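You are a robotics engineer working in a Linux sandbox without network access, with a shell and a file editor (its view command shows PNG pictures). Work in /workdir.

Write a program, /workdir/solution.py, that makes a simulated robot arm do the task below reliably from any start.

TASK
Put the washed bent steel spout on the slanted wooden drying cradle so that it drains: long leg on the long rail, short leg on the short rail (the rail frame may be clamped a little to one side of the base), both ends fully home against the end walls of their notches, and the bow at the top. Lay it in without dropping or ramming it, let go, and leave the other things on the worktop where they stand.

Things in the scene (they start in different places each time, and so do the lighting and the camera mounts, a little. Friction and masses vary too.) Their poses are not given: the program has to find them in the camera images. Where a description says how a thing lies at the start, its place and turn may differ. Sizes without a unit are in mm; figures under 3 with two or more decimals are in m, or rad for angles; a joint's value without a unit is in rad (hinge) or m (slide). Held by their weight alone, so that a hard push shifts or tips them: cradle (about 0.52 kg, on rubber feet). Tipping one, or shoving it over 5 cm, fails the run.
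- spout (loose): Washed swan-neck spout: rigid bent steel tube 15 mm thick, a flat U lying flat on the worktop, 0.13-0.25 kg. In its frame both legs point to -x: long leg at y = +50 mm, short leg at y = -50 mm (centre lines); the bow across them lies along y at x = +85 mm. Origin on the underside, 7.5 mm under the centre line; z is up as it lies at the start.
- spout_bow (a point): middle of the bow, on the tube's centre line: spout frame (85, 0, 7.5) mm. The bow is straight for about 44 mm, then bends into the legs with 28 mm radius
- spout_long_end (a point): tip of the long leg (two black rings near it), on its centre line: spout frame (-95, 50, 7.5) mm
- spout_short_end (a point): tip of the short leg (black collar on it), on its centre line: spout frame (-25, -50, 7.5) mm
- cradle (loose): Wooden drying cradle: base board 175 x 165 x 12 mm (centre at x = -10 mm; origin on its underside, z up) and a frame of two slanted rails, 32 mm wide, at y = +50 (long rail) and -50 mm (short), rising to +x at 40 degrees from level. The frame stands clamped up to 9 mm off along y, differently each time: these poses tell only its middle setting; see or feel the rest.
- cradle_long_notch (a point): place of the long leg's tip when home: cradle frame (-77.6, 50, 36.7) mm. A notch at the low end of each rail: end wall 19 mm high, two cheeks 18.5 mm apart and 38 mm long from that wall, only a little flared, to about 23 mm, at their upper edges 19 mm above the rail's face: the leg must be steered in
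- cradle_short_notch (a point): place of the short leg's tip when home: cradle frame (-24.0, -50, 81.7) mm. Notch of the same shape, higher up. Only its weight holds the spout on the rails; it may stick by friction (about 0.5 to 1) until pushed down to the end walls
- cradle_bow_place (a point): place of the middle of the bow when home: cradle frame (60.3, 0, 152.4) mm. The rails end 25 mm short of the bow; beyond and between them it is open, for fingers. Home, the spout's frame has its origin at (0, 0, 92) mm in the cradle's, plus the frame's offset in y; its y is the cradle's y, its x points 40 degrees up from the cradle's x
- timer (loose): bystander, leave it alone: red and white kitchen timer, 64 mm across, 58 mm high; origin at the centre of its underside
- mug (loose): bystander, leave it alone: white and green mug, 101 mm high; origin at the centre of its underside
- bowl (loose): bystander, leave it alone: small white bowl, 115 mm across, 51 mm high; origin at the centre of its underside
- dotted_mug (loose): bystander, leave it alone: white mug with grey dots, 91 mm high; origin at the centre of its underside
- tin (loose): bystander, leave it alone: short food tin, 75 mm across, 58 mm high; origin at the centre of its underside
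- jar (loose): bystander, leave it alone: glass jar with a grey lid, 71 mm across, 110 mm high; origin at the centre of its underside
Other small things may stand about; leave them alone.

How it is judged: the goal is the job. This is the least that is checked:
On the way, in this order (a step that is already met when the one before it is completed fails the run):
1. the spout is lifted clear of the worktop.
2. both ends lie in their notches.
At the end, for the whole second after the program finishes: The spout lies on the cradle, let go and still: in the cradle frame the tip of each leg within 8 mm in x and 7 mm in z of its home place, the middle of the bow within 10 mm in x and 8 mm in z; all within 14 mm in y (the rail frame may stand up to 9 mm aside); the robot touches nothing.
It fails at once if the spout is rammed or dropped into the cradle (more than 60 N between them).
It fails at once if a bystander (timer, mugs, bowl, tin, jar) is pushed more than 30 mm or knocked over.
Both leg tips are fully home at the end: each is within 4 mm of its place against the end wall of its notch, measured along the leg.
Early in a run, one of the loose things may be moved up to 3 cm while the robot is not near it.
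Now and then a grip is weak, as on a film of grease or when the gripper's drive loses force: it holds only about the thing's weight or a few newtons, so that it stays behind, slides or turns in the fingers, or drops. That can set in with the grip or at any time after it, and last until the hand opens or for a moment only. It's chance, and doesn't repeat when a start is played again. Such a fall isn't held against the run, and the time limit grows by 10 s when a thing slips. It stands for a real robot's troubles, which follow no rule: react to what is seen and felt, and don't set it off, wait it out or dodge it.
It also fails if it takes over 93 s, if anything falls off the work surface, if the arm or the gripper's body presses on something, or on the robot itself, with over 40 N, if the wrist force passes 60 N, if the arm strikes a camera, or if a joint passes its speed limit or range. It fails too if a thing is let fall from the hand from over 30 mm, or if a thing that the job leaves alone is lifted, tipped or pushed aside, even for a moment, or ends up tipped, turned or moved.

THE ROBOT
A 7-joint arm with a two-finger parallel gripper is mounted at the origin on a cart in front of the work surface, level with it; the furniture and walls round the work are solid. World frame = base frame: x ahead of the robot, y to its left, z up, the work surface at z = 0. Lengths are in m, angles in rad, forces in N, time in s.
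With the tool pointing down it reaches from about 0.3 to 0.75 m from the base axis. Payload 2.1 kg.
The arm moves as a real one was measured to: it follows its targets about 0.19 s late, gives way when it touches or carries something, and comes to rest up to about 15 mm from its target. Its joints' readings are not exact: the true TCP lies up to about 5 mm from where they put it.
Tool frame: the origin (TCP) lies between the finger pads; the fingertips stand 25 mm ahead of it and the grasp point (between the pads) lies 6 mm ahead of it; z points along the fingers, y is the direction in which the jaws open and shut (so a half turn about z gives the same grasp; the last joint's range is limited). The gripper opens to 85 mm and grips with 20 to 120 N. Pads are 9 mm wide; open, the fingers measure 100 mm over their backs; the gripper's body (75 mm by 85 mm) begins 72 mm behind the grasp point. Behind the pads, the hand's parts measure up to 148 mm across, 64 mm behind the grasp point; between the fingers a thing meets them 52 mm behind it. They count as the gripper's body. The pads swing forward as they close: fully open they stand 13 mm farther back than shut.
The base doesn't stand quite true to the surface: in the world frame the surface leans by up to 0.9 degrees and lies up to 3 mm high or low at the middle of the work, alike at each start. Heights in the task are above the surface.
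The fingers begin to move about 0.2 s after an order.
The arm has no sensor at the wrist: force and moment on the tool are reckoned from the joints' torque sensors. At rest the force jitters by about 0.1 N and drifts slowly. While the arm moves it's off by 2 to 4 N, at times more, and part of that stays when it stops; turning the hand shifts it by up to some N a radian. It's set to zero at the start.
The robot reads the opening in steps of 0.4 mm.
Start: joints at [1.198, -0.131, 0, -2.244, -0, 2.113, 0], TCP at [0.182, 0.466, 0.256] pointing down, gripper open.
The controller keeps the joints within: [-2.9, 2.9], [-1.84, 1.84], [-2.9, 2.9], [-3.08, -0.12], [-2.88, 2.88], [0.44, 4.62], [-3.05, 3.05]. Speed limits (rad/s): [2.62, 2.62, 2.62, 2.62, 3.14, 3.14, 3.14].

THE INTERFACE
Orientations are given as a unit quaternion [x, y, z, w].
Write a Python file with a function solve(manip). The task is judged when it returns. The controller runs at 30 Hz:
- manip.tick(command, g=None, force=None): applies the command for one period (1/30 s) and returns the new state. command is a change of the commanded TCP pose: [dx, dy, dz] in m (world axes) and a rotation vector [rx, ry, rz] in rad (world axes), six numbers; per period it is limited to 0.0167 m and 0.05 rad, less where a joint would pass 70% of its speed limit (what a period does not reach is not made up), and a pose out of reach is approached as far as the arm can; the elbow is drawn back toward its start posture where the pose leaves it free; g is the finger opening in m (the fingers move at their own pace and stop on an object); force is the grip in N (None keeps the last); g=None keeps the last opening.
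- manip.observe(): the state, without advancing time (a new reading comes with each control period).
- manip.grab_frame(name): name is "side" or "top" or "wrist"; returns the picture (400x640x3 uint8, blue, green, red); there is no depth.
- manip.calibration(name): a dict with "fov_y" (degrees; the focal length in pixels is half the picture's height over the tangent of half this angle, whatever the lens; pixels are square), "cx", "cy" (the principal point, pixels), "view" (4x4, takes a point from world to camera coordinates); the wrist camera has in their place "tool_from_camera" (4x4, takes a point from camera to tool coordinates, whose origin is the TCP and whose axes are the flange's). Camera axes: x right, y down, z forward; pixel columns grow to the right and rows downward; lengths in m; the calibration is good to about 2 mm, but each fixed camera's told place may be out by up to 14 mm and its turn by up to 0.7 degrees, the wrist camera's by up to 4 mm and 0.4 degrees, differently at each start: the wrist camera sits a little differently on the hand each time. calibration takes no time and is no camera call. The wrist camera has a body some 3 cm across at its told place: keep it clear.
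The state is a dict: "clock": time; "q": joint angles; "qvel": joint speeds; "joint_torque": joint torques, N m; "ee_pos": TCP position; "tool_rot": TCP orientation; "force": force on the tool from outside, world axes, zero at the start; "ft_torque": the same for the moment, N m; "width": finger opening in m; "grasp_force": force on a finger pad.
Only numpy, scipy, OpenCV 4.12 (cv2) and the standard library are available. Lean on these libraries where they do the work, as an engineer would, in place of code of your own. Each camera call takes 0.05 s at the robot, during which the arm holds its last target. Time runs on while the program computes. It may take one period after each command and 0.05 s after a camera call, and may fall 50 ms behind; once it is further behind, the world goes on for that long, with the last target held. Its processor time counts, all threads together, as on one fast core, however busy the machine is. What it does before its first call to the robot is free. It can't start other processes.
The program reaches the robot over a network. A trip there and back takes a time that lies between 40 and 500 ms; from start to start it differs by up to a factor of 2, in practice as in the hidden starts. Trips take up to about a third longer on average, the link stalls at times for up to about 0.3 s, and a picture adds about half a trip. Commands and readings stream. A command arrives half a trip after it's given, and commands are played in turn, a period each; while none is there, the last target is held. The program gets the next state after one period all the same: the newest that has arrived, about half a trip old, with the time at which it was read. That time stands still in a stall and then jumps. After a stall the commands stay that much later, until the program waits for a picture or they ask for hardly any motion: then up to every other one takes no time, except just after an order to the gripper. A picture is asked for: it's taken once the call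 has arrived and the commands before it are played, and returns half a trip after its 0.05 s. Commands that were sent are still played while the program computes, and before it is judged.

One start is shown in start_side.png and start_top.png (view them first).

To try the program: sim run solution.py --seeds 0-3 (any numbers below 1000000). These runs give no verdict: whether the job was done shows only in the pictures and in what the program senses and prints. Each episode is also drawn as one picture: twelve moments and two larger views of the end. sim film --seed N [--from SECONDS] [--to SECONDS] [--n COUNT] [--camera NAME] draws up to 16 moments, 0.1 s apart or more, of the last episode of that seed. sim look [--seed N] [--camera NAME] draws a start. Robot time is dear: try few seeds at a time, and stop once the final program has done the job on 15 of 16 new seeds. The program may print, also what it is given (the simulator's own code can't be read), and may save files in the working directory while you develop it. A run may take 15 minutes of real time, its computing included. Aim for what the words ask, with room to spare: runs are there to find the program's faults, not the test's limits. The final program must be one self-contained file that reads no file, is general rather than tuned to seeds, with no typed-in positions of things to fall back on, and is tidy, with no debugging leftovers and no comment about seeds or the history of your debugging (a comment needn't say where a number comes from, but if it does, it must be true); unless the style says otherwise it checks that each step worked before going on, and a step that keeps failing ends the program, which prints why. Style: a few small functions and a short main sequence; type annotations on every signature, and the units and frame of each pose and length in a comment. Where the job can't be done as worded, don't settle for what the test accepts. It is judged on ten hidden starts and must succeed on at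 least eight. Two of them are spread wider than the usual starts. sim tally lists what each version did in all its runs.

View /workdir/start_side.png

View /workdir/start_top.png

```bash
cd /workdir; ls -la; sim --help; sim run --help; sim look --help; sim film --help; nproc; python3 -V
```

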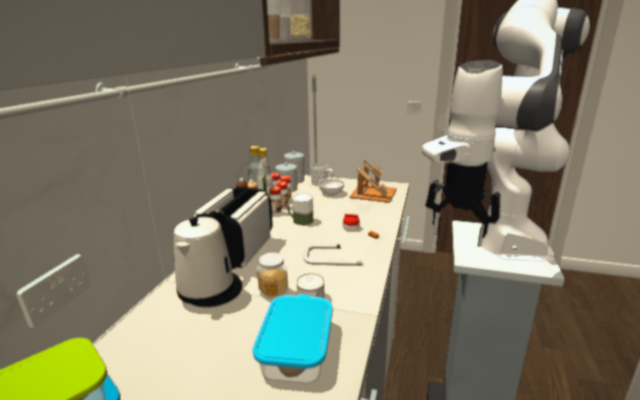

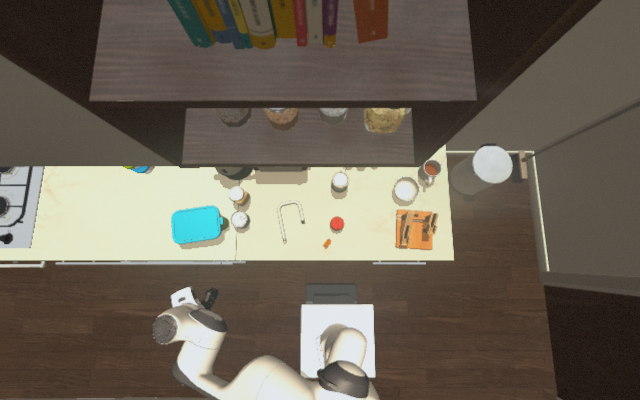

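```text
total 628
drwxr-xr-x  3 agent agent   4096 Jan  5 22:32 .
drwxr-xr-x 23 root  root    4096 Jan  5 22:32 ..
drwxr-xr-x  2 agent agent   4096 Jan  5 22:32 pics
-rw-r--r--  1 agent agent 251792 Jan  1  1970 start_side.png
-rw-r--r--  1 agent agent 376364 Jan  1  1970 start_top.png
usage: sim [-h] {run,look,film,tally} ...

positional arguments:
  {run,look,film,tally}

options:
  -h, --help            show this help message and exit
usage: sim run [-h] [--seeds SEEDS] [--film] program

positional arguments:
  program

options:
  -h, --help     show this help message and exit
  --seeds SEEDS
  --film
usage: sim look [-h] [--seed SEED] [--camera CAMERA]

options:
  -h, --help       show this help message and exit
  --seed SEED
  --camera CAMERA
usage: sim film [-h] [--seed SEED] [--from START] [--to STOP] [--n N]
                [--camera CAMERA]

options:
  -h, --help       show this help message and exit
  --seed SEED
  --from START
  --to STOP
  --n N
  --camera CAMERA
4
Python 3.13.15
```

```bash
cd /workdir; for s in 0 1 2 3 4 5 6 7 8 9 10 11; do sim look --seed $s --camera top; done; sim look --seed 0 --camera wrist; sim look --seed 0; ls pics; sim tally; python3 -c "import cv2,scipy,numpy;print(cv2.__version__,scipy.__version__,numpy.__version__); import matplotlib"
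```

```text
picture: /workdir/pics/look_1.png
picture: /workdir/pics/look_2.png
picture: /workdir/pics/look_3.png
picture: /workdir/pics/look_4.png
picture: /workdir/pics/look_5.png
picture: /workdir/pics/look_6.png
picture: /workdir/pics/look_7.png
picture: /workdir/pics/look_8.png
picture: /workdir/pics/look_9.png
picture: /workdir/pics/look_10.png
picture: /workdir/pics/look_11.png
picture: /workdir/pics/look_12.png
picture: /workdir/pics/look_13.png
picture: /workdir/pics/look_14.png
look_1.png
look_10.png
look_11.png
look_12.png
look_13.png
look_14.png
look_2.png
look_3.png
look_4.png
look_5.png
look_6.png
look_7.png
look_8.png
look_9.png
no runs yet
4.12.0 1.16.1 2.3.5
Traceback (most recent call last):
  File "<string>", line 1, in <module>
    import cv2,scipy,numpy;print(cv2.__version__,scipy.__version__,numpy.__version__); import matplotlib
                                                                                       ^^^^^^^^^^^^^^^^^
ModuleNotFoundError: No module named 'matplotlib'
```

```bash
cd /workdir; mkdir -p dev; python3 -c "
import cv2,numpy as np
ims=[cv2.imread(f'pics/look_{i}.png') for i in range(1,13)]
print(ims[0].shape)
c=[cv2.resize(i[140:280,160:480],None,fx=2,fy=2,interpolation=cv2.INTER_CUBIC) for i in ims]
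cv2.imwrite('dev/m.png',np.vstack([np.hstack(c[i:i+3]) for i in range(0,12,3)]))"
```

View /workdir/dev/m.png

View /workdir/pics/look_13.png

```text
(400, 640, 3)
```

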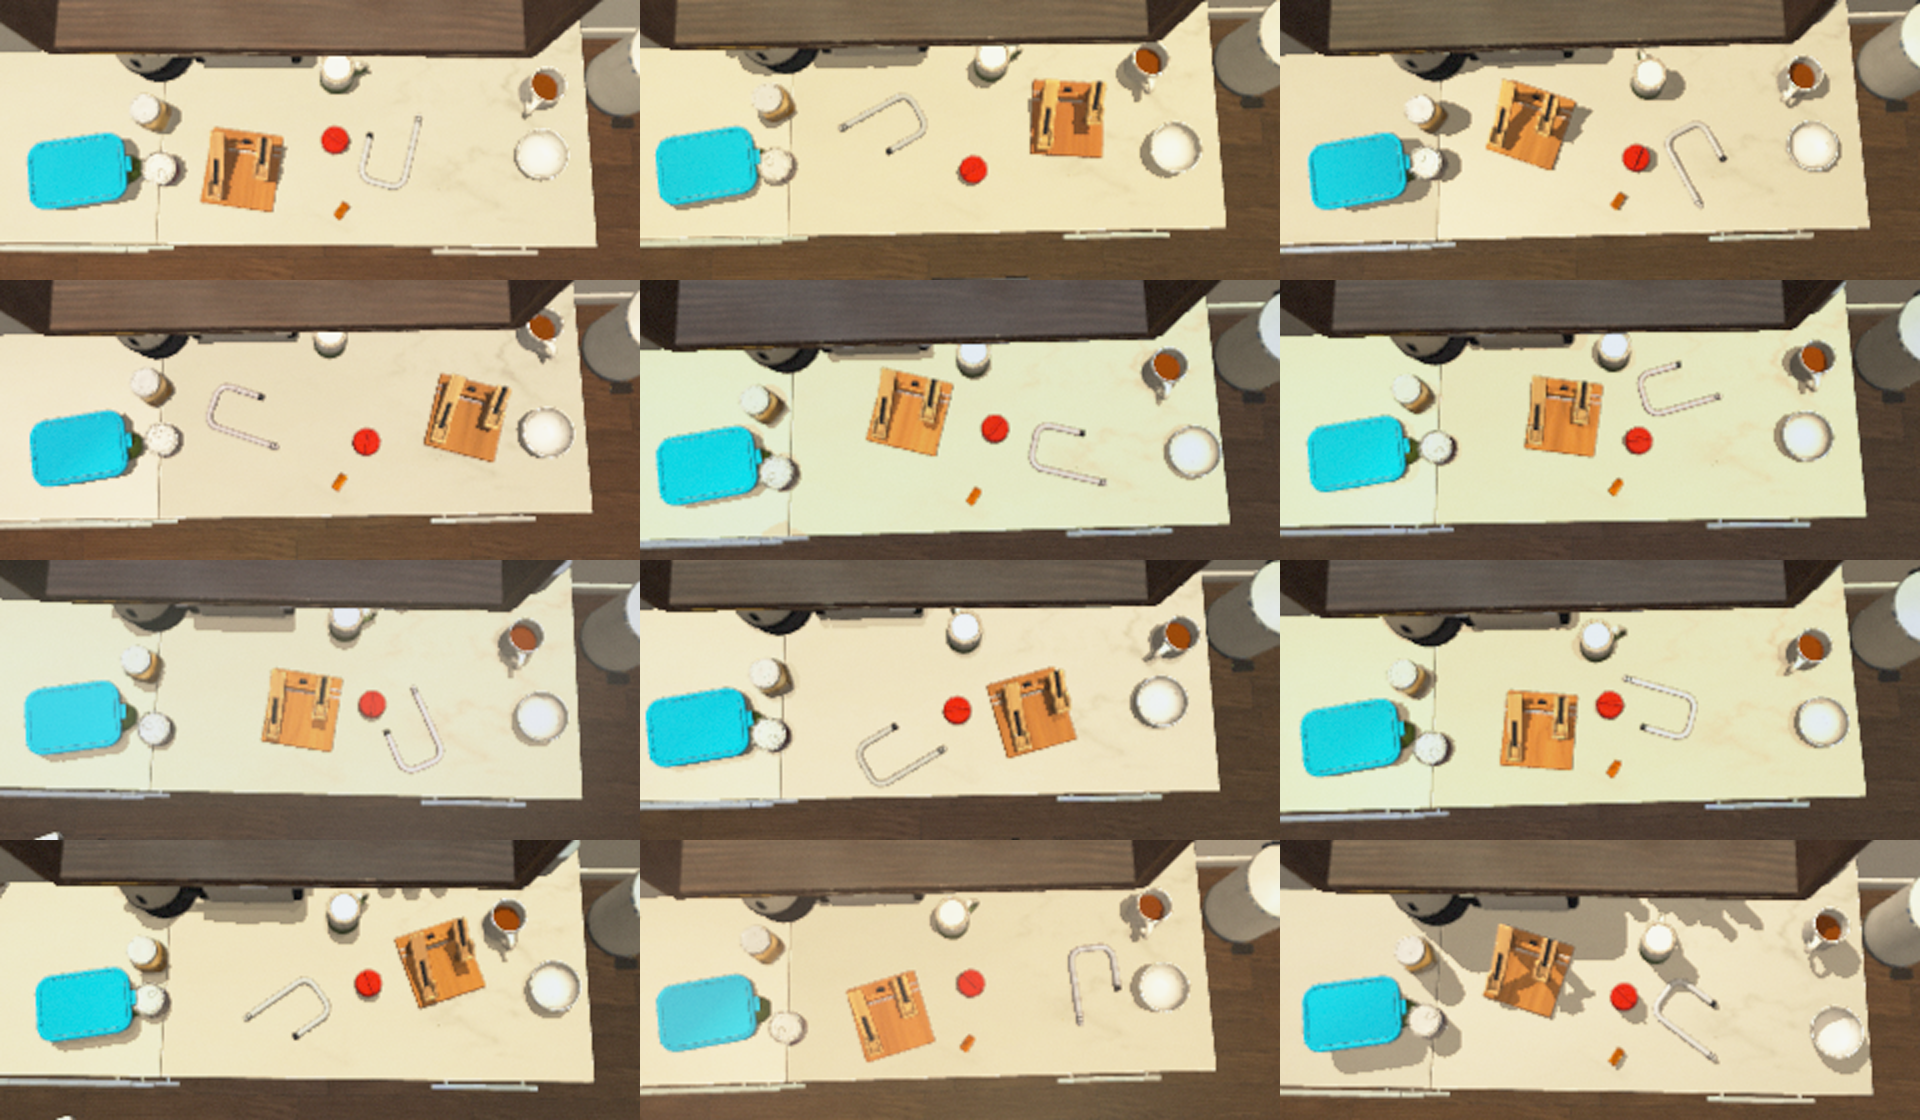

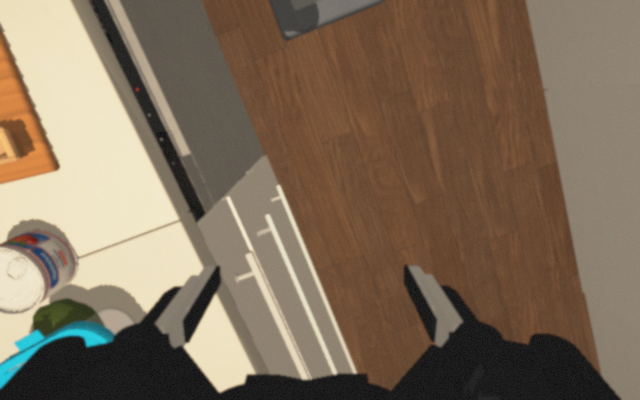

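```bash
cd /workdir; cat > dev/probe.py <<'E'
import numpy as np, cv2, pickle, time
from scipy.spatial.transform import Rotation as R
def solve(m):
    np.set_printoptions(precision=4,suppress=True,linewidth=150)
    cal={n:m.calibration(n) for n in('side','top','wrist')}
    print(cal); s=m.observe(); print(s)
    log=[];pics=[]
    def snap(n):
        t=m.observe()['clock']; im=m.grab_frame(n); s=m.observe(); pics.append((n,im,s)); print(n,t,s['clock'],s['ee_pos'])
    for n in cal: snap(n)
    P=np.array(s['ee_pos']);Q=R.from_quat(s['tool_rot']); print(Q.as_matrix())
    def go(p,q,T,g=None):
        nonlocal P,Q
        n=int(T*30);dp=np.array(p)-P;dr=(q*Q.inv()).as_rotvec();u=np.linspace(0,1,n+1);u=np.diff(u**3*(10-15*u+6*u*u))
        for k in list(u)+[0]*30:
            P=P+dp*k;Q=R.from_rotvec(dr*k)*Q
            s=m.tick(np.r_[dp*k,dr*k],g);log.append((P,Q.as_quat(),s))
        print('err',np.array(s['ee_pos'])-P,(R.from_quat(s['tool_rot'])*Q.inv()).as_rotvec(),np.array(s['q']),np.array(s['force']))
    im=pics[1][1];h=cv2.cvtColor(im,cv2.COLOR_BGR2HSV);k=cv2.inRange(h,(8,100,140),(22,255,255));k[:165]=0;k[262:]=0
    k=cv2.morphologyEx(k,cv2.MORPH_CLOSE,np.ones((5,5)))
    n,l,st,c=cv2.connectedComponentsWithStats(k);i=1+st[1:,4].argmax();C=cal['top'];f=200/np.tan(np.radians(C['fov_y'])/2);W=np.linalg.inv(C['view'])
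    d=W[:3,:3]@[(c[i,0]-C['cx'])/f,(c[i,1]-C['cy'])/f,1];cr=W[:3,3]+d*(0.03-W[2,3])/d[2];print('cradle',cr)
    def down(y,t=0):return R.from_euler('y',-t,degrees=True)*R.from_euler('z',y,degrees=True)*R.from_euler('x',180,degrees=True)
    y0=np.degrees(np.arctan2(Q.as_matrix()[1,0],Q.as_matrix()[0,0]));print('yaw',y0)
    y=90 if y0>0 else -90
    go([.40,.25,.26],down(y),2.5);snap('wrist')
    go([cr[0],cr[1]+.05,.25],down(y),3);snap('wrist');snap('side')
    go([cr[0]-.08,cr[1]+.03,.2],down(y,25),2);snap('wrist')
    go([cr[0]+.01,cr[1],.22],down(y,40),2);snap('wrist');snap('side')
    go([cr[0]-.07,cr[1],.16],down(y,40),2);snap('wrist')
    go([cr[0]-.03,cr[1]+.13,.19],down(y,0),2,0.015);snap('wrist')
    go([cr[0]-.12,cr[1],.19],down(y+90),3);snap('wrist');snap('side')
    go([cr[0]-.04,cr[1],.21],down(y+90),2,0.05);snap('wrist')
    go([.45,-.2,.22],down(y+45),3);snap('wrist')
    go([.47,-.2,.14],down(y),2);snap('wrist');snap('top')
    for d in ([.003,0,0],[.003,0,0],[-.003,0,0],[0,.003,0],[0,.003,0],[0,-.003,0],[0,0,.003],[0,0,-.003]): go(P+d,Q,.3)
    pickle.dump((cal,pics,log),open('dev/probe.pkl','wb'))
E
sim run dev/probe.py --seeds 0
```

```text
seed 0: ran (54.33 s)
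  peaks (forces smoothed over 0.04 s; joint_speed as a share of its limit): {'wrist_N': 0.84, 'joint_speed': 0.54}
  printed:
    {'side': {'fov_y': 53.33639090908855, 'cx': 320.34012008301437, 'cy': 197.90172329564558, 'view': array([[-0.9618, -0.273 , -0.0195,  0.5719],
           [-0.091 ,  0.386 , -0.918 ,  0.1227],
           [ 0.2581, -0.8812, -0.3961,  1.309 ],
           [ 0.    ,  0.    ,  0.    ,  1.    ]])}, 'top': {'fov_y': 66.1407735192458, 'cx': 320.2241095361673, 'cy': 202.81118183135132, 'view': array([[-0.0031, -1.    , -0.0027,  0.0903],
           [-0.9819,  0.0036, -0.1896,  0.6082],
           [ 0.1896,  0.0021, -0.9819,  1.3159],
           [ 0.    ,  0.    ,  0.    ,  1.    ]])}, 'wrist': {'fov_y': 57.0215649040609, 'cx': 320.0288343671382, 'cy': 202.8345825969308, 'tool_from_camera': array([[-0.0004,  0.9637,  0.2668, -0.0754],
           [-1.    , -0.0003, -0.0003, -0.0053],
           [-0.0002, -0.2668,  0.9637, -0.1468],
           [ 0.    ,  0.    ,  0.    ,  1.    ]])}}
    {'clock': 0.0, 'q': array([ 1.198 , -0.1322, -0.    , -2.2429, -0.    ,  2.1127,  0.    ]), 'qvel': array([-0.0021, -0.0006, -0.0016, -0.0002,  0.001 ,  0.0036,  0.0001]), 'joint_torque': array([  0.1979, -26.0162,   0.1005,  22.8781,   0.6846,   2.3167,  -0.0377]), 'ee_pos': array([0.1823, 0.4661, 0.2572]), 'tool_rot': array([ 0.8259,  0.5638,  0.0008, -0.0006]), 'force': array([0., 0., 0.]), 'ft_torque': array([-0.0021, -0.0014, -0.0032]), 'grasp_force': 0.0, 'width': 0.085278}
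    side 0.0 0.325 [0.1823 0.4661 0.2572]
    top 0.325 0.8417 [0.1823 0.4661 0.2572]
    wrist 0.8417 1.275 [0.1823 0.4661 0.2572]
    [[ 0.3643  0.9313  0.0007]
     [ 0.9313 -0.3643  0.0019]
     [ 0.002  -0.     -1.    ]]
    cradle [0.5127 0.27   0.03  ]
    yaw 68.63848432005666
    err [-0.0014 -0.0004  0.0012] [ 0.0022 -0.0067 -0.0096] [ 0.8033 -0.2367 -0.2322 -2.3374 -0.0652  2.1127 -0.9506] [-3.4973  0.599  -0.9172]
    wrist 4.8 5.3 [0.3995 0.248  0.2612]
    err [ 0.0023 -0.002   0.0003] [-0.0042 -0.0268 -0.0076] [ 0.62    0.1687 -0.0636 -1.8949 -0.0083  2.0837 -1.0017] [-3.4261 -0.1693 -0.0047]
    wrist 9.3333 9.8667 [0.5148 0.3182 0.2503]
    side 9.8667 10.3583 [0.5148 0.3183 0.2503]
    err [ 0.0042  0.0024 -0.0016] [-0.0128  0.0153  0.    ] [ 0.6053 -0.118   0.054  -2.504  -0.569   2.6513 -0.4433] [-1.748   0.0274 -0.5687]
    wrist 13.375 13.9083 [0.4369 0.3024 0.1984]
    err [-0.0026 -0.0029  0.002 ] [-0.0165  0.0021 -0.0083] [ 0.4345 -0.0568  0.0573 -2.4362 -1.1868  2.7938 -0.0159] [-2.4887  0.376  -1.356 ]
    wrist 16.8833 17.35 [0.5203 0.2668 0.222 ]
    side 17.35 17.875 [0.5203 0.2668 0.222 ]
    err [ 0.0051  0.0042 -0.0036] [-0.0003  0.0134  0.004 ] [ 0.4866 -0.0519  0.0811 -2.5687 -1.5105  2.7996  0.3937] [-1.4373 -0.1727 -0.6315]
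    wrist 20.8583 21.4167 [0.4478 0.2743 0.1564]
    err [ 0.0032 -0.0022  0.0005] [ 0.0016 -0.0251 -0.0077] [ 0.5967  0.2975  0.1021 -1.8756 -0.0551  2.1912 -0.8374] [-1.7796 -0.9945 -0.025 ]
    wrist 24.375 25.0667 [0.486  0.3978 0.1904]
    err [ 0.0045 -0.0012 -0.0011] [-0.0257  0.0071 -0.007 ] [ 0.5674 -0.0892  0.0346 -2.3795 -0.0184  2.2699 -2.5208] [-7.3115 -5.965  -0.3006]
    wrist 29.025 29.675 [0.3973 0.2686 0.1889]
    side 29.675 30.15 [0.3973 0.2686 0.1889]
    err [ 0.0007 -0.0008 -0.0002] [-0.0033 -0.0248 -0.0064] [ 0.5438  0.0379 -0.0211 -2.176  -0.0184  2.2336 -2.6013] [-9.3513 -7.1645  0.7139]
    wrist 33.1667 33.7167 [0.4736 0.2688 0.2098]
    err [-0.0001  0.0001 -0.0002] [-0.0175 -0.0088 -0.0044] [-0.1459 -0.1254 -0.2627 -2.3361 -0.0571  2.2291 -2.7241] [-7.2681 -3.2808  0.383 ]
    wrist 37.7333 38.3417 [ 0.4497 -0.2004  0.2198]
    err [-0.0037  0.0003  0.0023] [-0.006   0.0155  0.021 ] [-0.3122  0.0615 -0.0883 -2.3361 -0.0092  2.3856 -1.9854] [-3.6615  0.9564  0.1831]
    wrist 41.275 41.875 [ 0.4664 -0.1995  0.1423]
    top 41.875 42.2833 [ 0.4664 -0.1995  0.1423]
    err [-0.005   0.0012  0.0025] [-0.005   0.0134  0.02  ] [-0.341   0.0634 -0.0572 -2.3332 -0.0092  2.3861 -1.9822] [-3.4817  0.6766 -0.1355]
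    err [-0.0046  0.0012  0.0024] [-0.0049  0.0117  0.0194] [-0.3562  0.0709 -0.0397 -2.3241 -0.0092  2.3861 -1.9793] [-3.7943  0.2354 -0.3108]
    err [-0.0019  0.0004  0.0024] [-0.0042  0.0114  0.0174] [-0.3681  0.0709 -0.0298 -2.324  -0.0092  2.3861 -1.9792] [-3.5957  0.5483 -0.0015]
    err [-0.0009 -0.0001  0.0024] [-0.0037  0.0112  0.0187] [-0.3717  0.0709 -0.021  -2.324  -0.0092  2.3861 -1.9755] [-3.2583  0.7968 -0.5504]
    err [ 0.0002 -0.0006  0.0024] [-0.0033  0.011   0.0185] [-0.3732  0.0709 -0.0144 -2.324  -0.0092  2.3861 -1.9701] [-3.1408 -0.0221 -0.1095]
    err [-0.0007  0.0003  0.0023] [-0.0033  0.011   0.014 ] [-0.3777  0.0709 -0.0144 -2.324  -0.0092  2.3861 -1.9701] [-2.3347  0.0833 -0.9688]
    err [-0.0007  0.0003 -0.0006] [-0.0033  0.011   0.0139] [-0.3778  0.0709 -0.0144 -2.324  -0.0092  2.3861 -1.9701] [-2.4453  0.333  -1.2009]
    err [-0.0007  0.0003  0.0023] [-0.0032  0.011   0.0139] [-0.3786  0.0709 -0.0136 -2.324  -0.0092  2.3861 -1.9701] [-2.3581  0.1397 -1.3432]
seed 0 drawn, picture: /workdir/pics/film_1_0.png
1 run
```

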